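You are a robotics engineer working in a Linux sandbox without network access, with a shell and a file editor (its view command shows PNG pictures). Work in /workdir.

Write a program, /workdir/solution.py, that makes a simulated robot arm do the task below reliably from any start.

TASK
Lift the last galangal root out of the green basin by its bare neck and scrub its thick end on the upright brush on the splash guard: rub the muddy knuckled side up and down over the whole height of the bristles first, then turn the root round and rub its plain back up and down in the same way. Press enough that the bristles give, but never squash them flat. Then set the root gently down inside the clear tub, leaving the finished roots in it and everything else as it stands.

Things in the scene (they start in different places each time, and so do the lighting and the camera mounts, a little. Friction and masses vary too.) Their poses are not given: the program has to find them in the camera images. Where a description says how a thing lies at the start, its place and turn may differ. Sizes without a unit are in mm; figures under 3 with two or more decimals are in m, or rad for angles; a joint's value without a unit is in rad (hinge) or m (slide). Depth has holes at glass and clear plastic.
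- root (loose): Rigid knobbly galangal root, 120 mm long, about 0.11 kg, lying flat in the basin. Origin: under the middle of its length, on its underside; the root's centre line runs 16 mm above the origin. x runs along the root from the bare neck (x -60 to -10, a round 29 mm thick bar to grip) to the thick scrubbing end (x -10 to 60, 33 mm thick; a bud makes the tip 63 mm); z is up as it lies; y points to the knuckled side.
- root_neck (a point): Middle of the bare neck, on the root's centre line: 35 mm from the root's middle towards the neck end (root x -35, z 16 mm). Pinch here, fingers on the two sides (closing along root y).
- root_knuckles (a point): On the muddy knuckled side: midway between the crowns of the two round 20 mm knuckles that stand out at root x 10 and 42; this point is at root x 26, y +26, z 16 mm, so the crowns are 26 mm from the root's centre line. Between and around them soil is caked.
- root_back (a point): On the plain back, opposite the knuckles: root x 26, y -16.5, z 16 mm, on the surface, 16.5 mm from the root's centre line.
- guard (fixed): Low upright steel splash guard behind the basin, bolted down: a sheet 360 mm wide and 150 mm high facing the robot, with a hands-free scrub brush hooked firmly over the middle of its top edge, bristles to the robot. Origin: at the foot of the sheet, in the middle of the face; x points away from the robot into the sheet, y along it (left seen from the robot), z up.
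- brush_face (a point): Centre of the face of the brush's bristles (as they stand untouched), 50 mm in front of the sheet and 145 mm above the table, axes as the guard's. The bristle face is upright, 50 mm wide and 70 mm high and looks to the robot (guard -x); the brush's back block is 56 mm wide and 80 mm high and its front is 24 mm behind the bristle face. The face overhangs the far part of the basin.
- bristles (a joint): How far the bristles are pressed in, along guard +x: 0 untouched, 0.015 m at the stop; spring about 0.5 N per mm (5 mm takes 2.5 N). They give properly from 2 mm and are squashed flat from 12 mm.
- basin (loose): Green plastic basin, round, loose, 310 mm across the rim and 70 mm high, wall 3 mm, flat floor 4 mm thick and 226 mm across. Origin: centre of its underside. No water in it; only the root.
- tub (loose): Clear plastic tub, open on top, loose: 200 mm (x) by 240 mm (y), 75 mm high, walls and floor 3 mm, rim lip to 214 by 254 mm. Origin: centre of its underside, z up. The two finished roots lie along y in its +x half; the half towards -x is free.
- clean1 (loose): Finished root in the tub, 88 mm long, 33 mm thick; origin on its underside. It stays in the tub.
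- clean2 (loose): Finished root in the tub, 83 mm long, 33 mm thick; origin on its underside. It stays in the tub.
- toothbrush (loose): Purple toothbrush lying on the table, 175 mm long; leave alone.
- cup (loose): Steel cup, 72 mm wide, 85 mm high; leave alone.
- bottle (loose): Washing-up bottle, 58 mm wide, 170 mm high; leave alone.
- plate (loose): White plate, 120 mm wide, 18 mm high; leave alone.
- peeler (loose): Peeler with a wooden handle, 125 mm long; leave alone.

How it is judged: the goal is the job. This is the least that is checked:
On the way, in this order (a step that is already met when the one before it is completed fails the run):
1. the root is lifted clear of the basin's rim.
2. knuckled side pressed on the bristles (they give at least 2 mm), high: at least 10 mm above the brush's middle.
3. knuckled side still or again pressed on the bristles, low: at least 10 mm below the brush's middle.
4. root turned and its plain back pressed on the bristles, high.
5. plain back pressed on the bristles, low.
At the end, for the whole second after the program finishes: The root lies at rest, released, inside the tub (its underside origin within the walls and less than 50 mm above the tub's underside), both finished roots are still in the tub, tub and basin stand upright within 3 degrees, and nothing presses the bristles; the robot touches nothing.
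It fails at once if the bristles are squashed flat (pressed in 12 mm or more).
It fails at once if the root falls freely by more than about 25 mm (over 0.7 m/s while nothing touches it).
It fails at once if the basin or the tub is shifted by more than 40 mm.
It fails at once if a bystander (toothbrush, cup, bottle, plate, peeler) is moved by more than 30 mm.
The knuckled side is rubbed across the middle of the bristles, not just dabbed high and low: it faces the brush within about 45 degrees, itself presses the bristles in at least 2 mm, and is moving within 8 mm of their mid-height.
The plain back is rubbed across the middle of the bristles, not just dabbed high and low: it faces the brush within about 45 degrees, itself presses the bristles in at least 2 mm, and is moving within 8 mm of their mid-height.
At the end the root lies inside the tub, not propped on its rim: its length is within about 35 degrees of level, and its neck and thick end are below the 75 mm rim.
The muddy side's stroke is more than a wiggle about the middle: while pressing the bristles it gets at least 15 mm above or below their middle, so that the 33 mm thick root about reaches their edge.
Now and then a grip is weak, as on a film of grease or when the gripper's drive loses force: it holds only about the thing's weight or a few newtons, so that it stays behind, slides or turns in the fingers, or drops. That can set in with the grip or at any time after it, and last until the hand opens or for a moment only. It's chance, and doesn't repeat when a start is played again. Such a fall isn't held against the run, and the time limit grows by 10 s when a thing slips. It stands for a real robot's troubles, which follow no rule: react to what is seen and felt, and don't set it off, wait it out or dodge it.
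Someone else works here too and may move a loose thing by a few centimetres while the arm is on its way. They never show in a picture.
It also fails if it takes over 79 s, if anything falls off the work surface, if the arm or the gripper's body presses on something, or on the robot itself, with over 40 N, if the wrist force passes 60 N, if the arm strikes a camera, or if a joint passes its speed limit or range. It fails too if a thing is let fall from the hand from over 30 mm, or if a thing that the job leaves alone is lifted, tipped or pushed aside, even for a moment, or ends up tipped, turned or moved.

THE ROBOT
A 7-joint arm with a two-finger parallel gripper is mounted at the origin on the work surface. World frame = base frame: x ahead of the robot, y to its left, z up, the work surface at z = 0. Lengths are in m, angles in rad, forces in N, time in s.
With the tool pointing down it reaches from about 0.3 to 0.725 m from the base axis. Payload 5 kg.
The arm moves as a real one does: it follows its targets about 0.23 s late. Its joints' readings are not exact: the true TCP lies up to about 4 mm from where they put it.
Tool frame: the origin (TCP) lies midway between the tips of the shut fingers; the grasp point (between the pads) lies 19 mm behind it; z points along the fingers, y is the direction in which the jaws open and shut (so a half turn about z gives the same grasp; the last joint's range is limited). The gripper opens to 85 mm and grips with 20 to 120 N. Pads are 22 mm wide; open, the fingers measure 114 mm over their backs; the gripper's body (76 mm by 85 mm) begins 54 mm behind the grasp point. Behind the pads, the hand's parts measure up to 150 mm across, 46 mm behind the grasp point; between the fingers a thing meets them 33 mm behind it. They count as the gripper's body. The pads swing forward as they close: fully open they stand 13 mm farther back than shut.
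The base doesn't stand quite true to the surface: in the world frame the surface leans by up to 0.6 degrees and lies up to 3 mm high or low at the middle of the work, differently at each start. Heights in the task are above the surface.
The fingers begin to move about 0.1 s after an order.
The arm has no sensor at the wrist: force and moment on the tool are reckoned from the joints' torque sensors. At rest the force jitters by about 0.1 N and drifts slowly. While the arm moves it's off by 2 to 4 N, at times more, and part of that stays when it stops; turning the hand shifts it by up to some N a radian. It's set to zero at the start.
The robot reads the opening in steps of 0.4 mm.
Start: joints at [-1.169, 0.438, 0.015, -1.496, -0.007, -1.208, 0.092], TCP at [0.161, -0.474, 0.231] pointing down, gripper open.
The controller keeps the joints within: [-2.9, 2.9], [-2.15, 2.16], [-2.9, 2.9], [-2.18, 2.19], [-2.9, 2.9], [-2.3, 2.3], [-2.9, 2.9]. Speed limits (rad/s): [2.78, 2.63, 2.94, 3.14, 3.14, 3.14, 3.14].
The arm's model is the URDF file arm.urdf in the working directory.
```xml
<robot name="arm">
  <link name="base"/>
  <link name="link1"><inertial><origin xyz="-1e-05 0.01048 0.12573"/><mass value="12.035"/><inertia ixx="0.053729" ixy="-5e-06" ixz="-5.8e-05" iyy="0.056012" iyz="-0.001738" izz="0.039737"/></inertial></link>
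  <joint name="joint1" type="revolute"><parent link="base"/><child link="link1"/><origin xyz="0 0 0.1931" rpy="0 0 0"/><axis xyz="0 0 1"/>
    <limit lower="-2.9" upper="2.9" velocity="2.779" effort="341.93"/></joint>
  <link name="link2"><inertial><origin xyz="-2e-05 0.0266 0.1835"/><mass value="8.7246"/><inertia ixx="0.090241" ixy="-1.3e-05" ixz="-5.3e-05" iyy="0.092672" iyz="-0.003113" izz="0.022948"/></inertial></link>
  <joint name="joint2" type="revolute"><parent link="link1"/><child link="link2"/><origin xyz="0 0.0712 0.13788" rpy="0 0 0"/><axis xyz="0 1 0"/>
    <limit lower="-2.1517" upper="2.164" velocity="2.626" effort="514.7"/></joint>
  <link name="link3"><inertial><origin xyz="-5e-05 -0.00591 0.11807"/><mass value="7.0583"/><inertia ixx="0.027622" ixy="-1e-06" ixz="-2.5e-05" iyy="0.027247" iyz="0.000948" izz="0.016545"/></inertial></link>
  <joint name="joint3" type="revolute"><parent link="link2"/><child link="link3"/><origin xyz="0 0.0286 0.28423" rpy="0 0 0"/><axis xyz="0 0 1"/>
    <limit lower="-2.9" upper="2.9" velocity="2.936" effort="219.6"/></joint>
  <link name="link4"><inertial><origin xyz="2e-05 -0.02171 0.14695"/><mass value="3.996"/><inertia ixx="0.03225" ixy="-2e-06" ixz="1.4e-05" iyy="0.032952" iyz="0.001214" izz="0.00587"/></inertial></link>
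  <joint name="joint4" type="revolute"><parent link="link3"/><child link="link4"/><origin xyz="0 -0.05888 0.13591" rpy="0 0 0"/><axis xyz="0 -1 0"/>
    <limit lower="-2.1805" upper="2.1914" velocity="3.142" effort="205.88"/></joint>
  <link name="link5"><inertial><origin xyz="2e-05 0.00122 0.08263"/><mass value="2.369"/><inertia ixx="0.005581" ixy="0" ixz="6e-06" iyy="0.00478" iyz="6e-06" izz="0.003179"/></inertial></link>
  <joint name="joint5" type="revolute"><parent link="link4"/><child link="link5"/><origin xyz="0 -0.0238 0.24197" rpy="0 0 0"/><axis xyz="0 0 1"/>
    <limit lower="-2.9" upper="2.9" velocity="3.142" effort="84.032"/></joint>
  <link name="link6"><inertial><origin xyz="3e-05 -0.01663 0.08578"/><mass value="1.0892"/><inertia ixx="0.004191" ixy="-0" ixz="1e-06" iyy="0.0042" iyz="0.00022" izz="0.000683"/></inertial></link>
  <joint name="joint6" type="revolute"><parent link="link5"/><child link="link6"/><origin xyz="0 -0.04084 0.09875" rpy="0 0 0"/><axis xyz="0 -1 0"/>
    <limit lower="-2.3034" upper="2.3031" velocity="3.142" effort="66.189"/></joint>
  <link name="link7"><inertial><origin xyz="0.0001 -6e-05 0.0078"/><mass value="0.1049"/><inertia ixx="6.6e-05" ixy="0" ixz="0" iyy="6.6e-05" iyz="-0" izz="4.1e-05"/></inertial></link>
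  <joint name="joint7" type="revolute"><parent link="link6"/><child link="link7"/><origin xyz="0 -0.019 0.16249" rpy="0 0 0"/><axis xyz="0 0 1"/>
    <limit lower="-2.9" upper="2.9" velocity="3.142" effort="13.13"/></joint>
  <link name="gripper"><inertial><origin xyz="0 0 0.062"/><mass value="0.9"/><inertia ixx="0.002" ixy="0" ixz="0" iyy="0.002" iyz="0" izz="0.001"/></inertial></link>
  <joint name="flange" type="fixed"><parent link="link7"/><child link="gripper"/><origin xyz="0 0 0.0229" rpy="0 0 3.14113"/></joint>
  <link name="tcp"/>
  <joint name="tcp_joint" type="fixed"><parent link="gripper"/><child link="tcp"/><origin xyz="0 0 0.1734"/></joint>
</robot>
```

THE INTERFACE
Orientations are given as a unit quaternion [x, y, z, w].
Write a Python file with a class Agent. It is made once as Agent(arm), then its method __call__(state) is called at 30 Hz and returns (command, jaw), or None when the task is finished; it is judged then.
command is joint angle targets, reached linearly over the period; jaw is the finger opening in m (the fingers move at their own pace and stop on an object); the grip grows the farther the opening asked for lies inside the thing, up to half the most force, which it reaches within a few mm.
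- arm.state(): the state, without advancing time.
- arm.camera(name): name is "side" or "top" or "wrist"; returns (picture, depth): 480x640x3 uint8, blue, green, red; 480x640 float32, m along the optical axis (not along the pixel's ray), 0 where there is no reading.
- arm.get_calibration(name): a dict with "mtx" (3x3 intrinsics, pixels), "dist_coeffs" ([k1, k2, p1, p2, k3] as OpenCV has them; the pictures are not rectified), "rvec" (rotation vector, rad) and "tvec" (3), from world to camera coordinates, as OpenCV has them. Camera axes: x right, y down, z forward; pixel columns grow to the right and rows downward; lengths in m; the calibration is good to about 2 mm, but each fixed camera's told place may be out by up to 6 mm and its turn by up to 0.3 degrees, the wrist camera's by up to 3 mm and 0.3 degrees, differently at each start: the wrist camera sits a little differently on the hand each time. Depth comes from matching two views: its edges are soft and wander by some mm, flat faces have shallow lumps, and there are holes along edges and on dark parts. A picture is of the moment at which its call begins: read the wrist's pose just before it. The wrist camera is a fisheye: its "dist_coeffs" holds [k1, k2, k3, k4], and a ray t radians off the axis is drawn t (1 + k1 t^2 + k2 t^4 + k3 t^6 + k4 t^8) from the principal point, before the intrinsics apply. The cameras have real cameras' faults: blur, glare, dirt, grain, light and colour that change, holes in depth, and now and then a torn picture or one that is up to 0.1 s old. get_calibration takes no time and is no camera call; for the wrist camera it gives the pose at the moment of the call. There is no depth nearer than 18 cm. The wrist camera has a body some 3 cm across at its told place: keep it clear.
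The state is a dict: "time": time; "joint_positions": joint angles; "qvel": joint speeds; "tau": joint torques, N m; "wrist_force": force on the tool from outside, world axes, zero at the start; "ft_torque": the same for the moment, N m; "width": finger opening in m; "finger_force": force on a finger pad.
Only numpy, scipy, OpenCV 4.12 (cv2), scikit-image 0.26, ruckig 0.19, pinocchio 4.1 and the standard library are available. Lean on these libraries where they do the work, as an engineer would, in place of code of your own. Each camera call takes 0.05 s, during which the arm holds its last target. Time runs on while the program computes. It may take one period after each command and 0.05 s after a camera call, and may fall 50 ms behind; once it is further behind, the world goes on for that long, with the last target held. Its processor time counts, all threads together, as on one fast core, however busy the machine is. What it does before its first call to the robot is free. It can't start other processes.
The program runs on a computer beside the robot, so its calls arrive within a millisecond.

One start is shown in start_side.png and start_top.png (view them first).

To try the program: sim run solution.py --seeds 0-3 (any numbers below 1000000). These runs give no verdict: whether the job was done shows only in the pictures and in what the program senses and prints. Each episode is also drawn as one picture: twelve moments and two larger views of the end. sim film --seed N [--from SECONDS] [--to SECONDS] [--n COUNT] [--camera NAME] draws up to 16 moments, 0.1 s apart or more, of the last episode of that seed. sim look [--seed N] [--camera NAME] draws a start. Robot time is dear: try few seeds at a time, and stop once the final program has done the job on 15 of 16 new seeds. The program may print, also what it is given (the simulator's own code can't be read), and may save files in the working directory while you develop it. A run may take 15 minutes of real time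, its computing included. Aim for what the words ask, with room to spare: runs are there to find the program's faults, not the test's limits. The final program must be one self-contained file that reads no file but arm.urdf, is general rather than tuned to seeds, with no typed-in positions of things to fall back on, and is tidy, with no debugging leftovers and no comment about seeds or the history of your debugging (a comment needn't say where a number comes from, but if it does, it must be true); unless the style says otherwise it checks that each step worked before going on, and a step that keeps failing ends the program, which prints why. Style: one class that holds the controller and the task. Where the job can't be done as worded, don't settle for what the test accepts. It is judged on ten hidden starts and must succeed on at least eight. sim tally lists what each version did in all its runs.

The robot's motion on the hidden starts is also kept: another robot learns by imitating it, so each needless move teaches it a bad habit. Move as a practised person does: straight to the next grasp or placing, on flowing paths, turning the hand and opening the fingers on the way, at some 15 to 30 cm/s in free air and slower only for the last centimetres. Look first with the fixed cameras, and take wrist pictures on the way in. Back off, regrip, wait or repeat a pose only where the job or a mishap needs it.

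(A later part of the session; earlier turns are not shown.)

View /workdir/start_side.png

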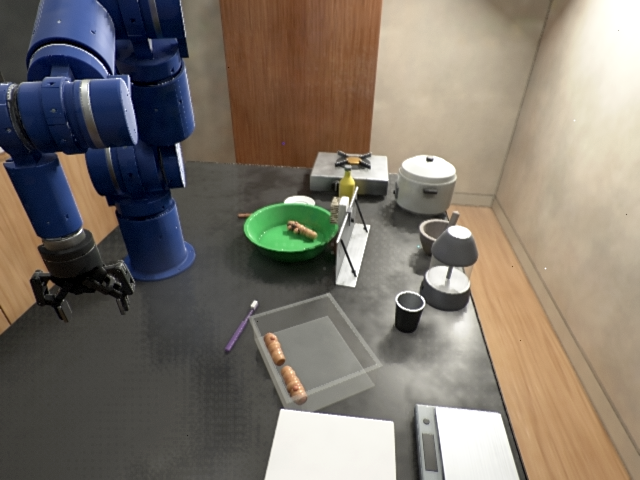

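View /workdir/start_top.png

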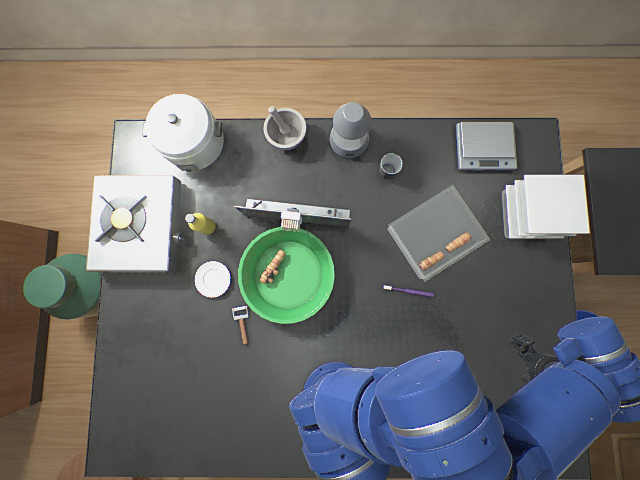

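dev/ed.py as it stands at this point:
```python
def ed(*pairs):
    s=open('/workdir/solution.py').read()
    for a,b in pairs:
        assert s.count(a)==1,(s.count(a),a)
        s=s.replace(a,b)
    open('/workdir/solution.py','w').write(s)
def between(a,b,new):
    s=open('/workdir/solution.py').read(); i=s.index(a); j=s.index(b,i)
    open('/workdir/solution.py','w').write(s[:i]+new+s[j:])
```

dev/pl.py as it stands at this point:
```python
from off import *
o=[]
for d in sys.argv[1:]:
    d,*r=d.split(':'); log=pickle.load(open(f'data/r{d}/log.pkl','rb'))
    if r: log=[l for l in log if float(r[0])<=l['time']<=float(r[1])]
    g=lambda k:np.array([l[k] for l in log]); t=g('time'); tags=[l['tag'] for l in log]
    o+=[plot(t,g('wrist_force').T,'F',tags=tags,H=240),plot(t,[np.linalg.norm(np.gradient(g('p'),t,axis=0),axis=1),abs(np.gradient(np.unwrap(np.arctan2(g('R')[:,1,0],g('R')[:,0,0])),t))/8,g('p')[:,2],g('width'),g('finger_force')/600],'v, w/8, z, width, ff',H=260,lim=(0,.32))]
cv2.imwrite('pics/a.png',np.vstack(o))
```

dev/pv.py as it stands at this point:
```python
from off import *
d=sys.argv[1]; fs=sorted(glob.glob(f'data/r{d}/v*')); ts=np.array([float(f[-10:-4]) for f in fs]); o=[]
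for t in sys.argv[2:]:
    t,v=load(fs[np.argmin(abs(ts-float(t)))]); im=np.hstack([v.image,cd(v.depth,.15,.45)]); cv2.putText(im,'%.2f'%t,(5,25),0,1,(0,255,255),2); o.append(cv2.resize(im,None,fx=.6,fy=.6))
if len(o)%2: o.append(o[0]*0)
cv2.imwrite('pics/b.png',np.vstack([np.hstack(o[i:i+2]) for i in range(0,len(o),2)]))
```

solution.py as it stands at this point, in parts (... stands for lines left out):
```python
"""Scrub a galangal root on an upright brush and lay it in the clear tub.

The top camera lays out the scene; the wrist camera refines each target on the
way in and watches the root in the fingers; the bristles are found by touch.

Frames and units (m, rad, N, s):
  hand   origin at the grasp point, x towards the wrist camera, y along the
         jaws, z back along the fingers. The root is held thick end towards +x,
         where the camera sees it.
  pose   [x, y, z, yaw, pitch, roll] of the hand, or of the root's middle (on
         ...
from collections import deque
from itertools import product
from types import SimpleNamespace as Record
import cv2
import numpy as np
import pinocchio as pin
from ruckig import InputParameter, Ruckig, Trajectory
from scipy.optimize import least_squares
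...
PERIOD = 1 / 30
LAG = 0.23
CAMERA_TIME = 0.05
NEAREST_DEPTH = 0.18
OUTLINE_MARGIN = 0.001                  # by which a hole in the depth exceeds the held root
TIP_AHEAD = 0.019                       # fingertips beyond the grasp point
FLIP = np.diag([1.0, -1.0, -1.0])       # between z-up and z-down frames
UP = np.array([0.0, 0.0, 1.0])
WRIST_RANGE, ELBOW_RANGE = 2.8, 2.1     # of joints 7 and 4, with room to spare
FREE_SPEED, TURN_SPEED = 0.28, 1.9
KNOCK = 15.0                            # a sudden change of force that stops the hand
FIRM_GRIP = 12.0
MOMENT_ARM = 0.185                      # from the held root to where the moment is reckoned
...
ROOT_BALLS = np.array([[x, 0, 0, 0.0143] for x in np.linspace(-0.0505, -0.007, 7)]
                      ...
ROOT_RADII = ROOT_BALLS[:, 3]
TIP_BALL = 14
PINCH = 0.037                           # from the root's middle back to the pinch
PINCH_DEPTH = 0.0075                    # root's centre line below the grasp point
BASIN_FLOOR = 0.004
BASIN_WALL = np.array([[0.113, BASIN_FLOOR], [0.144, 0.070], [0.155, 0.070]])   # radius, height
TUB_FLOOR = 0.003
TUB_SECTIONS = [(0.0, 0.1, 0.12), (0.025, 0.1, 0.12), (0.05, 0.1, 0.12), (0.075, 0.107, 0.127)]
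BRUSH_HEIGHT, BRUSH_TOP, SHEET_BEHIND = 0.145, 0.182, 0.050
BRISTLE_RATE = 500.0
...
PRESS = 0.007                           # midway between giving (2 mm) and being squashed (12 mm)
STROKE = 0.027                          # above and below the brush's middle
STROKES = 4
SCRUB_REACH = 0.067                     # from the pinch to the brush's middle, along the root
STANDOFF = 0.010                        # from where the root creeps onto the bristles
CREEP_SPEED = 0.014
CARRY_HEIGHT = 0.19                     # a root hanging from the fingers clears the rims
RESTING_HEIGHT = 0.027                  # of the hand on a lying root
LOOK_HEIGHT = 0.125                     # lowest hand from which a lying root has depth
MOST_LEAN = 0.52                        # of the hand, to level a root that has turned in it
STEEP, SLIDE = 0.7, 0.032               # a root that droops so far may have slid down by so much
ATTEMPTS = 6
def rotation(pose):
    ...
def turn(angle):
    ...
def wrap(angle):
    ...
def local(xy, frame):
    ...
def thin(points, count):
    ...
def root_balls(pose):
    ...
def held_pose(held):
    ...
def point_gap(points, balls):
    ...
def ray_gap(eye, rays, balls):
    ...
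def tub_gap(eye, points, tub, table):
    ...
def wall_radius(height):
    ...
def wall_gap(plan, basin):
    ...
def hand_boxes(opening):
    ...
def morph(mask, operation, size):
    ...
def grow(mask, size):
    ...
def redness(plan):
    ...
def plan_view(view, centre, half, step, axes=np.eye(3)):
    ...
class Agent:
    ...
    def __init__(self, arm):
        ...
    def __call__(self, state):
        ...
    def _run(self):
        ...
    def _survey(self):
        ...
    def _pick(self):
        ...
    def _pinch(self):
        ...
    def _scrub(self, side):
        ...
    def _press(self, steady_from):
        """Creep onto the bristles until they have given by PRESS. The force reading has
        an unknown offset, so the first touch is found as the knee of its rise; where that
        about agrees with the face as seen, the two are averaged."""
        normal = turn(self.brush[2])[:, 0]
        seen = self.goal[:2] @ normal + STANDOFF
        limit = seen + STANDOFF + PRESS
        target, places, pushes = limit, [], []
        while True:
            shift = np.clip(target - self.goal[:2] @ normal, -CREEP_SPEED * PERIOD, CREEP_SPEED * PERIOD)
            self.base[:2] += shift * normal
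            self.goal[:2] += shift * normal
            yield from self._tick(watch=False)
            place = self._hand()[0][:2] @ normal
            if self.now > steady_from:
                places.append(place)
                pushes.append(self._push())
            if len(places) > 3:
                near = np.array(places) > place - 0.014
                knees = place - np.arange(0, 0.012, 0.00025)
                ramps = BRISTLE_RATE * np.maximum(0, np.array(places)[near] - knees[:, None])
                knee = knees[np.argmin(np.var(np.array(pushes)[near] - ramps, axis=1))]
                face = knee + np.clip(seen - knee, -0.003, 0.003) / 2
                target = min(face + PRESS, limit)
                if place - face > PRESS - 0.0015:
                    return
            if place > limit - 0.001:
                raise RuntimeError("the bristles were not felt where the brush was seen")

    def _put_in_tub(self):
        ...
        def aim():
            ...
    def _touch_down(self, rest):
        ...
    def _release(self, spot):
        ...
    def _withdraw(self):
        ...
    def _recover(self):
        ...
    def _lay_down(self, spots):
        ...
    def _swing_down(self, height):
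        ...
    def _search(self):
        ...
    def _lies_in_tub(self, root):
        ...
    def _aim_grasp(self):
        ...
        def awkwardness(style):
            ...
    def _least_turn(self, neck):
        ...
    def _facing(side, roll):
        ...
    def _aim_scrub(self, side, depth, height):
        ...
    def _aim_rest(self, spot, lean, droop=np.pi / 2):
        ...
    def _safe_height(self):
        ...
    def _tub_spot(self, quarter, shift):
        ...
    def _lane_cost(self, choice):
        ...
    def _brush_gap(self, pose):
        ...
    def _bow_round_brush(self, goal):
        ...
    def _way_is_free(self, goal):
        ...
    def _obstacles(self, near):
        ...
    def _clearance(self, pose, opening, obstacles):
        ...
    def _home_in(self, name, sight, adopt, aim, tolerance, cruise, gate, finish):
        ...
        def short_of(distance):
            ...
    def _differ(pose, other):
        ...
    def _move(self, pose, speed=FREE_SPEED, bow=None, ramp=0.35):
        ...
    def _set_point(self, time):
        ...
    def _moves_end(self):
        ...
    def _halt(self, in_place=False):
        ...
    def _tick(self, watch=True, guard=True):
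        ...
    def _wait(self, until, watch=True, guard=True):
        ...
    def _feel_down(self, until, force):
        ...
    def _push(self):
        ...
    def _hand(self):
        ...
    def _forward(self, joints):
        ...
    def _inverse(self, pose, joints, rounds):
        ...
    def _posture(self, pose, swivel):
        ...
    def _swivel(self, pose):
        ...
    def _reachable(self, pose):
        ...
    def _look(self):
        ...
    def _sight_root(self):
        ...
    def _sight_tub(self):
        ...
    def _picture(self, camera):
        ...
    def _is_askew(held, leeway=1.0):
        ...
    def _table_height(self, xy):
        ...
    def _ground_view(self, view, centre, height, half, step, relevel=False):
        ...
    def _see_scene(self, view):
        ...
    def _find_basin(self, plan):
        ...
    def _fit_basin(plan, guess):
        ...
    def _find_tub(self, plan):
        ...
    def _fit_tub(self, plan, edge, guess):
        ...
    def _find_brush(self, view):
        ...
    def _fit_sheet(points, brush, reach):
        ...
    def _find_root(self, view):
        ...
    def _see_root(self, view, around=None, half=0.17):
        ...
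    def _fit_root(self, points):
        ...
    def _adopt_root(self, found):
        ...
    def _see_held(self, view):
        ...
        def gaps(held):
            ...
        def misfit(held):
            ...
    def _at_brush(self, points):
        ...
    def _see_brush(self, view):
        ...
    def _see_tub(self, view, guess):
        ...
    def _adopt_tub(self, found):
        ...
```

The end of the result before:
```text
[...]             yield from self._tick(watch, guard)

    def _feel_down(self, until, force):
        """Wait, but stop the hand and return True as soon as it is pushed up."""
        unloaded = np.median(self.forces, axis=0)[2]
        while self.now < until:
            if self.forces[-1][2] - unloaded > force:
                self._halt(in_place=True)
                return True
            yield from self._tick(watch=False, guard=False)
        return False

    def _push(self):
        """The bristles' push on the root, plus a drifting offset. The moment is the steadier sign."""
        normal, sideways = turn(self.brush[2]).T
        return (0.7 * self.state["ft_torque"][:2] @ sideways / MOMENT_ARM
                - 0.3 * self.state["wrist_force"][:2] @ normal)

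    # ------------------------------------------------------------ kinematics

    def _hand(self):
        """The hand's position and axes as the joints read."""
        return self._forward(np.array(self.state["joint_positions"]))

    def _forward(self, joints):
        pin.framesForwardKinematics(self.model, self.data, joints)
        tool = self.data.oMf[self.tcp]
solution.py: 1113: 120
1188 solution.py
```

```bash
cd /workdir; cat > dev/e12.py <<'E'
from ed import *
ed(("knees = place - np.arange(0, 0.012, 0.00025)","knees = np.linspace(place, max(places[0], place - 0.012), 49)"),
("""        target, places, pushes = limit, [], []
        while True:
""","""        target, places, pushes = limit, [], []
        while self.now < steady_from + (limit - seen + STANDOFF) / CREEP_SPEED + 0.3:
"""),
("""            if place > limit - 0.001:
                raise RuntimeError("the bristles were not felt where the brush was seen")
""","""        raise RuntimeError("the bristles were not felt where the brush was seen")
"""),
("""way in and watches the root in the fingers; the bristles are found by touch.""","""way in and watches the root in the fingers; the side camera tells whether the
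tub has been moved; the bristles are found by sight and touch together."""),
)
E
cd dev; python e12.py; cd ..; sed -n 1108,1118p solution.py
```

```text
        thick_end = (np.abs(cells[..., :2] - [0.06, 0]) < [0.025, 0.008]).all(2)
        if beyond[thick_end].mean() > 0.9 and tip.sum() < 300:      # hanging, hidden behind its own neck
            return np.r_[self.held[:3], np.pi / 2 + MOST_LEAN, self.held[4]]
        outline = (grow(hole | tip, 3) & beyond & (cells[..., 0] > 0.024) & (np.abs(cells[..., 1]) < 0.04)
                   & ~self._at_brush(plan.grid))
        cells = cells[outline][tub_gap(view.eye, plan.grid[outline], self.tub, self._table_height(self.tub[:2])) > 0.02]
        if len(cells) < 45 and tip.sum() < 60:
            return None
        eye = axes.T @ (view.eye - position)
        rays = thin(cells, 120) - eye
        rays /= np.linalg.norm(rays, axis=1, keepdims=True)
```

```bash
cd /workdir; cat > dev/e13.py <<'E'
from ed import *
ed(("""        cells = cells[outline][tub_gap(view.eye, plan.grid[outline], self.tub, self._table_height(self.tub[:2])) > 0.02]
""","""        beside_tub = tub_gap(view.eye, plan.grid[outline], self.tub, self._table_height(self.tub[:2])) > 0.02
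        cells = cells[outline][beside_tub]
"""))
E
cd dev; python e13.py; cd ..; sim run solution.py --seeds 200-207
```

```text
seed 200: ran (27.07 s, 0.22 s of it while the program computed)
  peaks (forces smoothed over 0.04 s; joint_speed as a share of its limit): {'wrist_N': 7.1, 'joint_speed': 0.72}
  printed:
    25.8 s: the root is scrubbed and lies in the tub
seed 201: ran (26.37 s, 0.19 s of it while the program computed)
  peaks (forces smoothed over 0.04 s; joint_speed as a share of its limit): {'wrist_N': 7.96, 'joint_speed': 0.71}
  printed:
    25.1 s: the root is scrubbed and lies in the tub
seed 202: ran (30.07 s, 0.21 s of it while the program computed)
  peaks (forces smoothed over 0.04 s; joint_speed as a share of its limit): {'wrist_N': 7.31, 'joint_speed': 0.72}
  printed:
    5.8 s: the grip has gone weak
    5.9 s: the root slipped out of the fingers
    28.8 s: the root is scrubbed and lies in the tub
seed 203: ran (27.01 s, 0.21 s of it while the program computed)
  peaks (forces smoothed over 0.04 s; joint_speed as a share of its limit): {'wrist_N': 8.32, 'joint_speed': 0.72}
  printed:
    25.7 s: the root is scrubbed and lies in the tub
seed 204: ran (38.58 s, 0.19 s of it while the program computed)
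  peaks (forces smoothed over 0.04 s; joint_speed as a share of its limit): {'wrist_N': 8.45, 'joint_speed': 0.72}
  printed:
    9.0 s: the grip has gone weak
    37.3 s: the root is scrubbed and lies in the tub
seed 205: ran (26.36 s, 0.23 s of it while the program computed)
  peaks (forces smoothed over 0.04 s; joint_speed as a share of its limit): {'wrist_N': 8.77, 'joint_speed': 0.72}
  printed:
    25.1 s: the root is scrubbed and lies in the tub
seed 206: ran (28.41 s, 0.19 s of it while the program computed)
  peaks (forces smoothed over 0.04 s; joint_speed as a share of its limit): {'wrist_N': 8.17, 'joint_speed': 0.72}
  printed:
    27.1 s: the root is scrubbed and lies in the tub
seed 207: ran (26.04 s, 0.19 s of it while the program computed)
  peaks (forces smoothed over 0.04 s; joint_speed as a share of its limit): {'wrist_N': 8.85, 'joint_speed': 0.72}
  printed:
    24.7 s: the root is scrubbed and lies in the tub
seed 200 drawn, picture: /workdir/pics/film_97_200.png
seed 201 drawn, picture: /workdir/pics/film_97_201.png
seed 202 drawn, picture: /workdir/pics/film_97_202.png
seed 203 drawn, picture: /workdir/pics/film_97_203.png
seed 204 drawn, picture: /workdir/pics/film_97_204.png
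seed 205 drawn, picture: /workdir/pics/film_97_205.png
seed 206 drawn, picture: /workdir/pics/film_97_206.png
seed 207 drawn, picture: /workdir/pics/film_97_207.png
8 run
```

```bash
cd /workdir; sim run solution.py --seeds 208-215 | grep -v drawn; sim film --seed 204 --from 8 --to 20 --n 16 --camera wrist; python - <<'E'
import cv2,glob,numpy as np
o=[]
for s in range(200,216):
    im=cv2.imread(glob.glob(f'pics/film_*_{s}.png')[0])[675:]; t=np.hstack([cv2.resize(im[:,:600],(380,285)),cv2.resize(im[100:330,760:1070],(380,285))]); cv2.putText(t,str(s),(5,275),0,.8,(0,255,255),2); o.append(t)
cv2.imwrite('pics/a.png',np.vstack([np.hstack(o[i:i+2]) for i in range(0,8,2)])); cv2.imwrite('pics/b.png',np.vstack([np.hstack(o[i:i+2]) for i in range(8,16,2)]))
E
```

View /workdir/pics/a.png

View /workdir/pics/b.png

```text
seed 208: ran (26.28 s, 0.23 s of it while the program computed)
  peaks (forces smoothed over 0.04 s; joint_speed as a share of its limit): {'wrist_N': 7.48, 'joint_speed': 0.71}
  printed:
    25.0 s: the root is scrubbed and lies in the tub
seed 209: ran (26.57 s, 0.21 s of it while the program computed)
  peaks (forces smoothed over 0.04 s; joint_speed as a share of its limit): {'wrist_N': 5.1, 'joint_speed': 0.72}
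  printed:
    25.3 s: the root is scrubbed and lies in the tub
seed 210: ran (26.38 s, 0.2 s of it while the program computed)
  peaks (forces smoothed over 0.04 s; joint_speed as a share of its limit): {'wrist_N': 7.46, 'joint_speed': 0.71}
  printed:
    25.1 s: the root is scrubbed and lies in the tub
seed 211: ran (25.64 s, 0.21 s of it while the program computed)
  peaks (forces smoothed over 0.04 s; joint_speed as a share of its limit): {'wrist_N': 8.21, 'joint_speed': 0.7}
  printed:
    24.3 s: the root is scrubbed and lies in the tub
seed 212: ran (26.86 s, 0.19 s of it while the program computed)
  peaks (forces smoothed over 0.04 s; joint_speed as a share of its limit): {'wrist_N': 5.18, 'joint_speed': 0.7}
  printed:
    25.6 s: the root is scrubbed and lies in the tub
seed 213: ran (25.67 s, 0.19 s of it while the program computed)
  peaks (forces smoothed over 0.04 s; joint_speed as a share of its limit): {'wrist_N': 8.06, 'joint_speed': 0.7}
  printed:
    24.4 s: the root is scrubbed and lies in the tub
seed 214: ran (26.33 s, 0.2 s of it while the program computed)
  peaks (forces smoothed over 0.04 s; joint_speed as a share of its limit): {'wrist_N': 8.16, 'joint_speed': 0.71}
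  printed:
    25.0 s: the root is scrubbed and lies in the tub
seed 215: ran (27.56 s, 0.21 s of it while the program computed)
  peaks (forces smoothed over 0.04 s; joint_speed as a share of its limit): {'wrist_N': 6.42, 'joint_speed': 0.7}
  printed:
    26.3 s: the root is scrubbed and lies in the tub
8 run
picture: /workdir/pics/part_4_204.png
```

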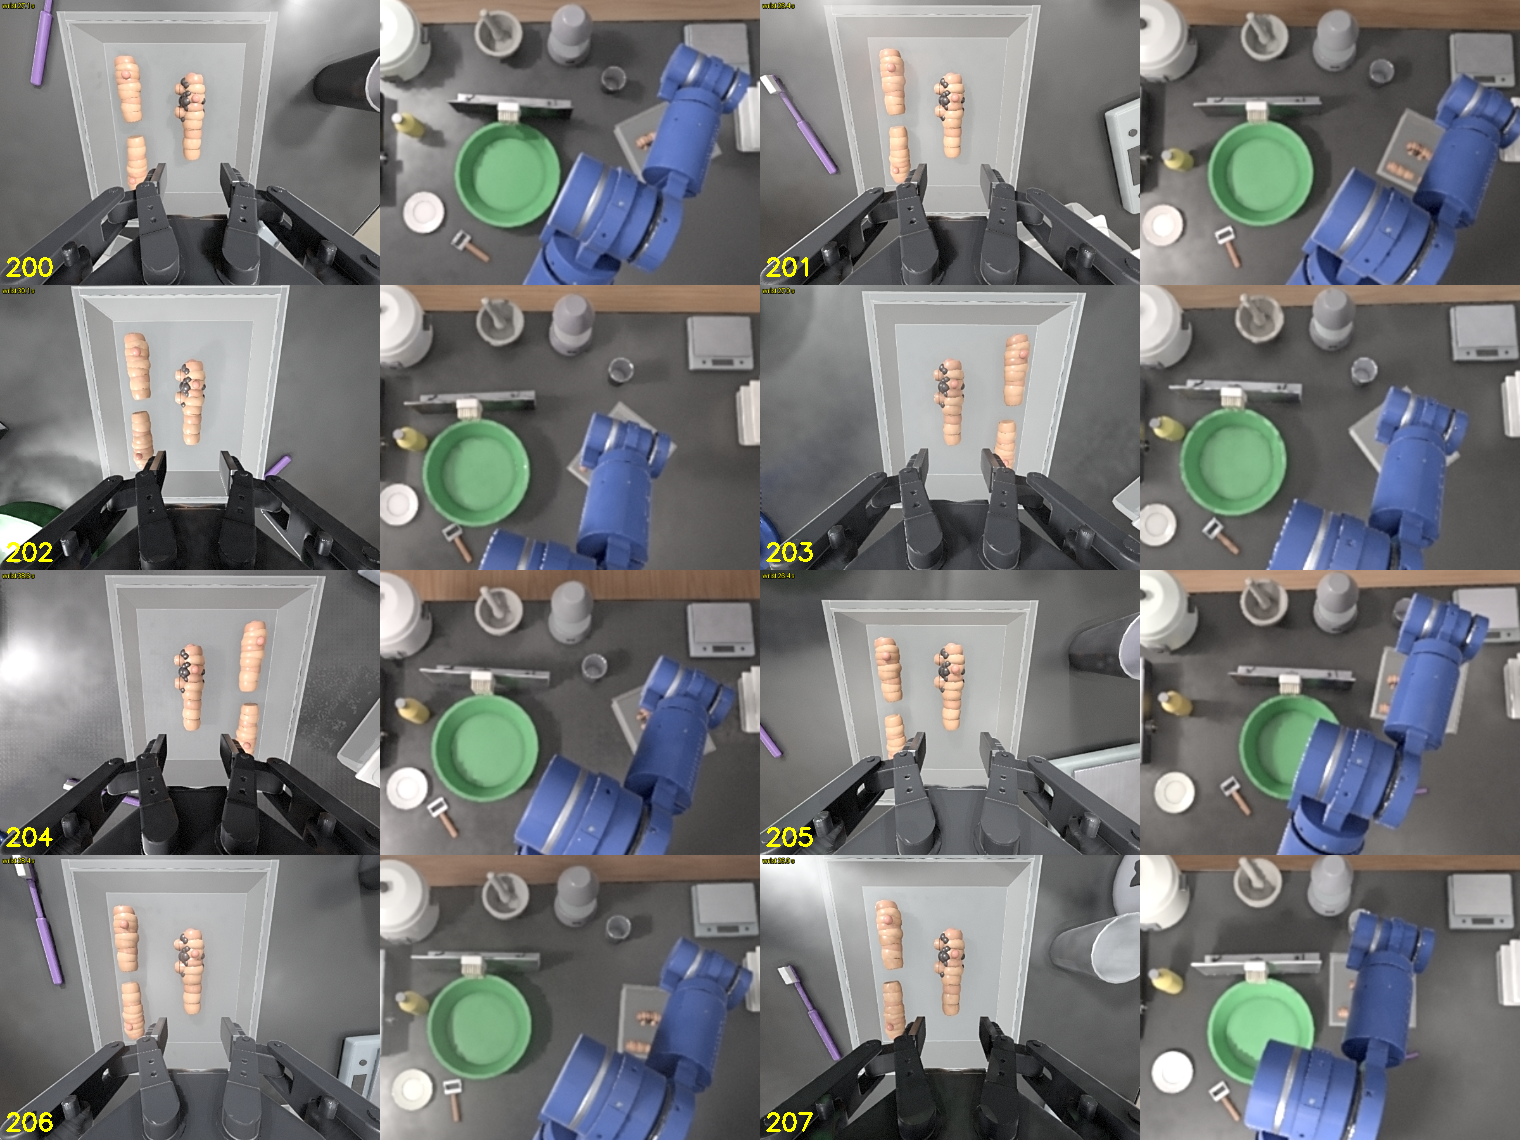

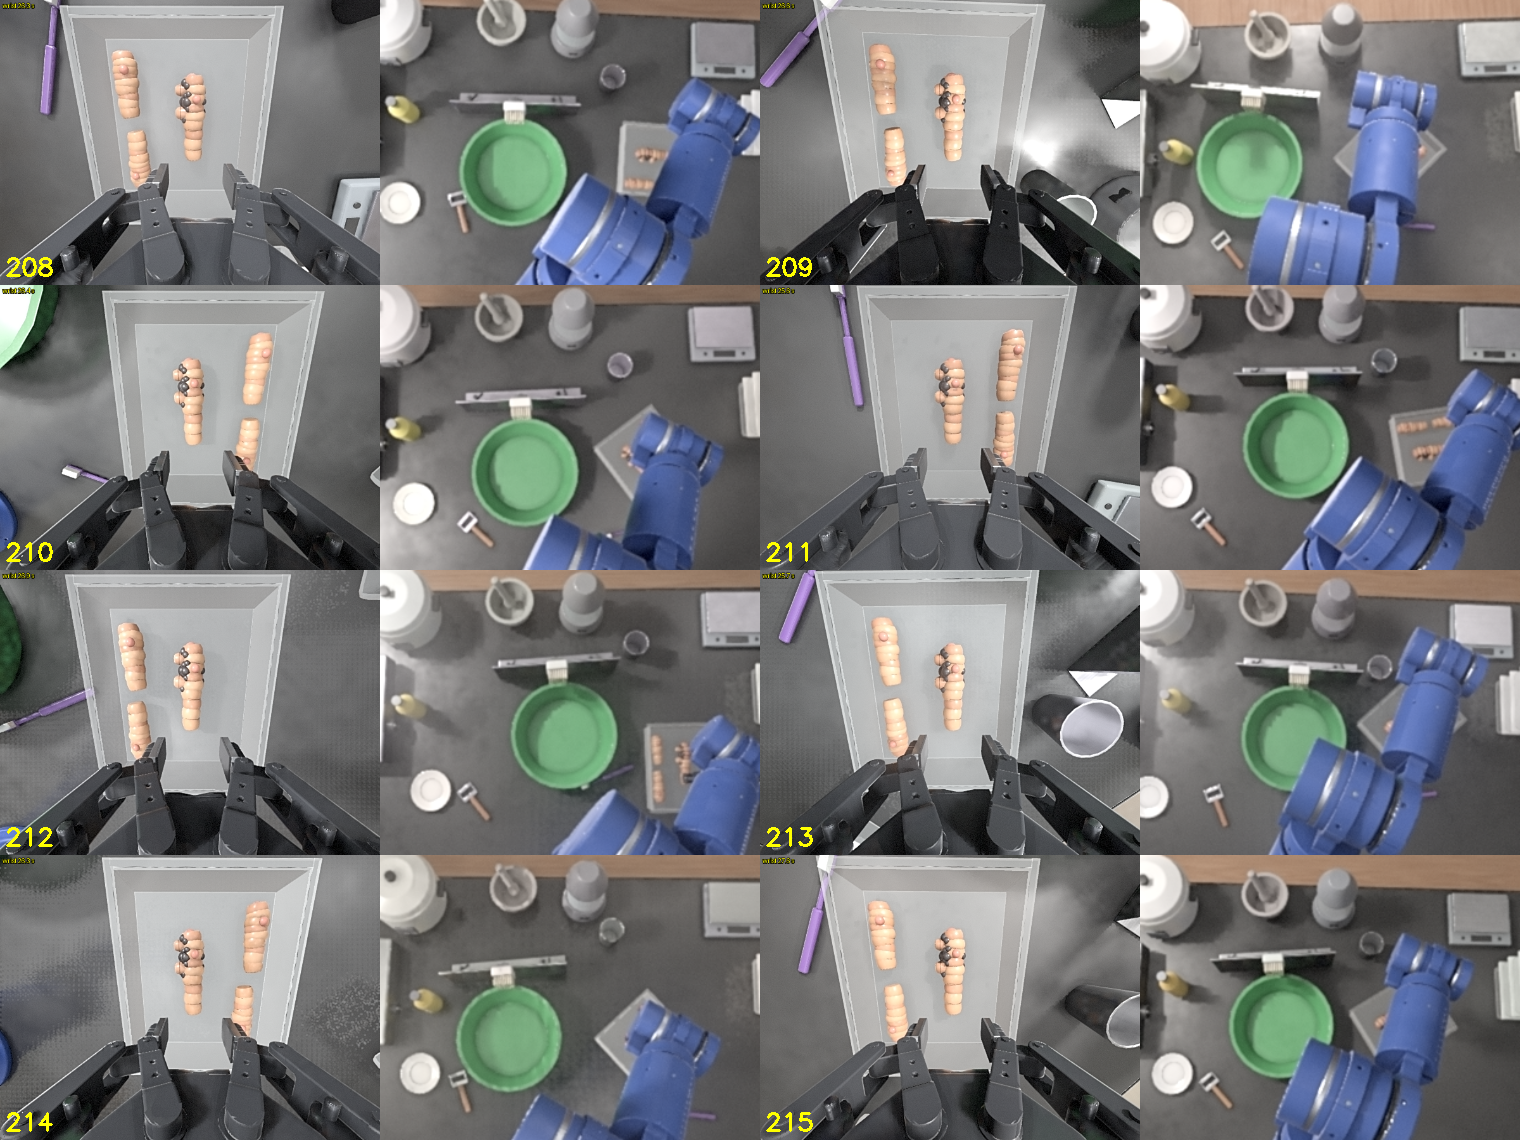

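```bash
cd /workdir; sim film --seed 209 --from 6.5 --to 20.5 --n 16 --camera wrist; sim tally | tail -25; grep -n "seed\|TODO\|debug" solution.py; ls
```

View /workdir/pics/part_4_204.png

View /workdir/pics/part_5_209.png

```text
picture: /workdir/pics/part_5_209.png
versions 1-3: 18 runs
version 4, dev/run.py: 4 runs, on seeds 4-7; peak wrist force 9 N, highest fall 1 mm, largest shift of a thing to be left alone 0 mm
version 5, dev/run.py: 8 runs, on seeds 8-15; peak wrist force 8 N, highest fall 0 mm, largest shift of a thing to be left alone 0 mm
version 6, dev/run.py: 4 runs, on seeds 0-3; peak wrist force 9 N, highest fall 58 mm, largest shift of a thing to be left alone 0 mm
version 7, dev/run.py: 3 runs, on seeds 0-2; peak wrist force 8 N, highest fall 39 mm, largest shift of a thing to be left alone 0 mm
version 8, dev/run.py: 4 runs, on seeds 1-3,6; peak wrist force 69 N, highest fall 81 mm, largest shift of a thing to be left alone 0 mm
version 9, dev/run.py: 1 runs, on seeds 1; peak wrist force 62 N, highest fall 0 mm, largest shift of a thing to be left alone 0 mm
version 10, dev/run.py: 3 runs, on seeds 1-3; peak wrist force 26 N, highest fall 32 mm, largest shift of a thing to be left alone 0 mm
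version 11, dev/run.py: 4 runs, on seeds 4,7-9; peak wrist force 9 N, highest fall 131 mm, largest shift of a thing to be left alone 2 mm
version 12, dev/grab.py: 36 runs, on seeds 100-135; peak wrist force 0 N, highest fall 0 mm, largest shift of a thing to be left alone 0 mm
version 13, dev/run.py: 2 runs, on seeds 7,10; peak wrist force 8 N, highest fall 0 mm, largest shift of a thing to be left alone 0 mm
version 14, dev/run.py: 2 runs, on seeds 7-8; peak wrist force 8 N, highest fall 0 mm, largest shift of a thing to be left alone 0 mm
version 15, solution.py as it stands: 16 runs, on seeds 200-215; peak wrist force 9 N, highest fall 0 mm, largest shift of a thing to be left alone 0 mm
arm.urdf
data
dev
pics
solution.py
start_side.png
start_top.png
```

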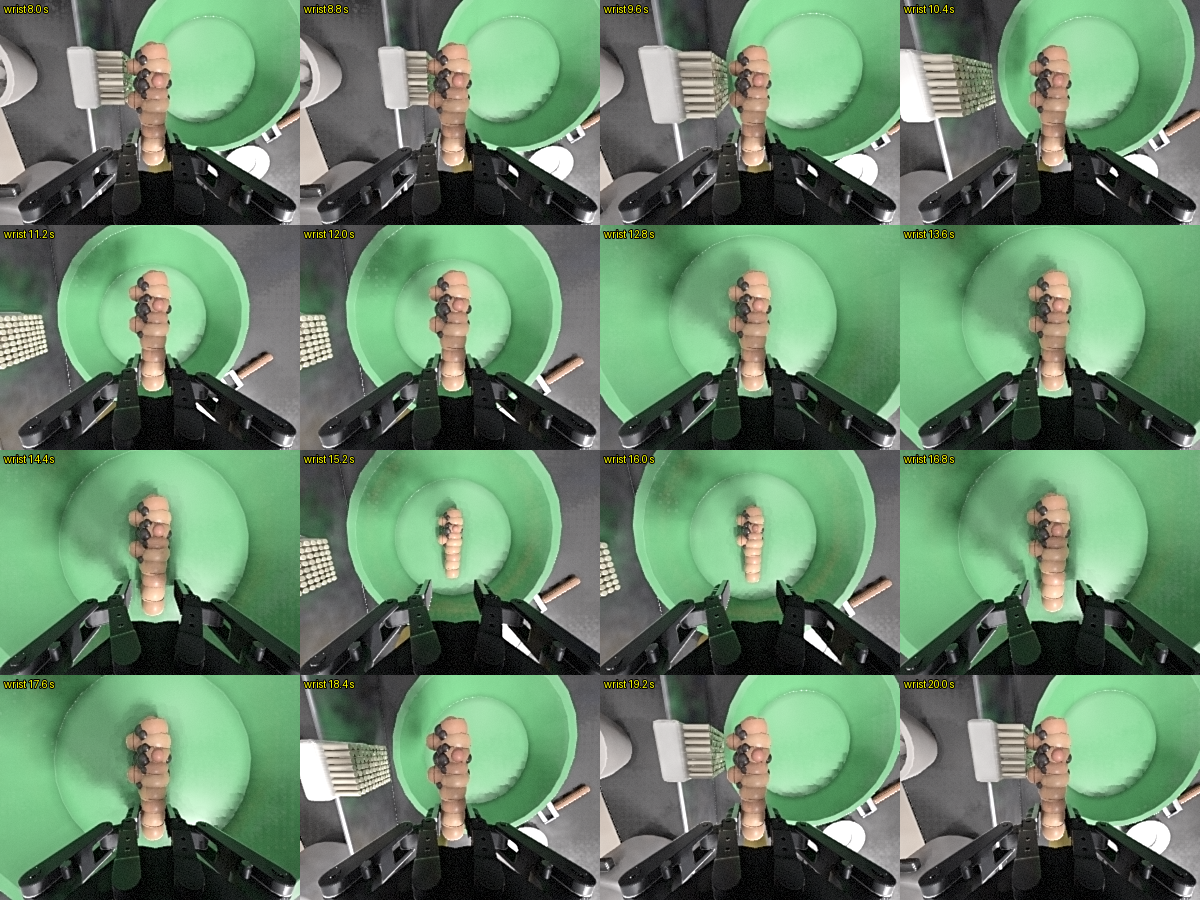

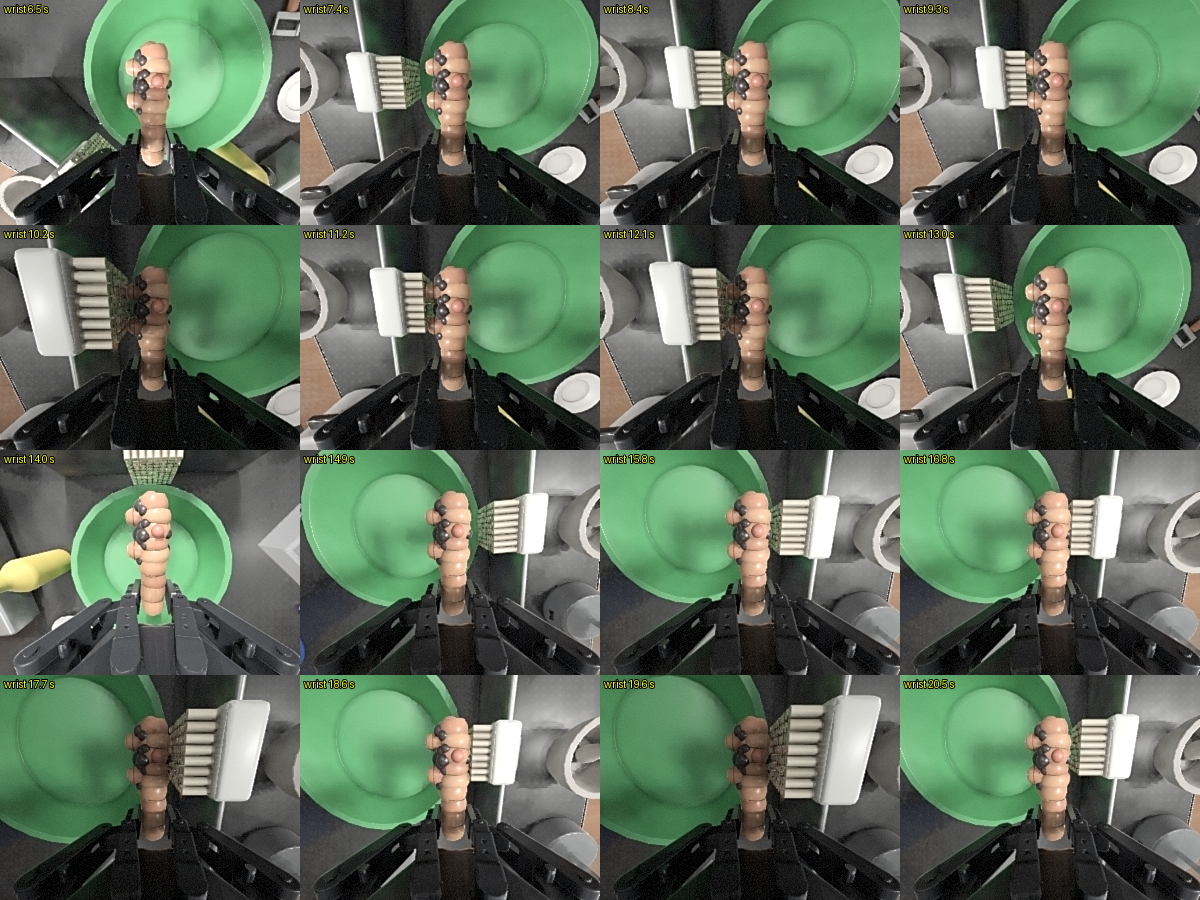

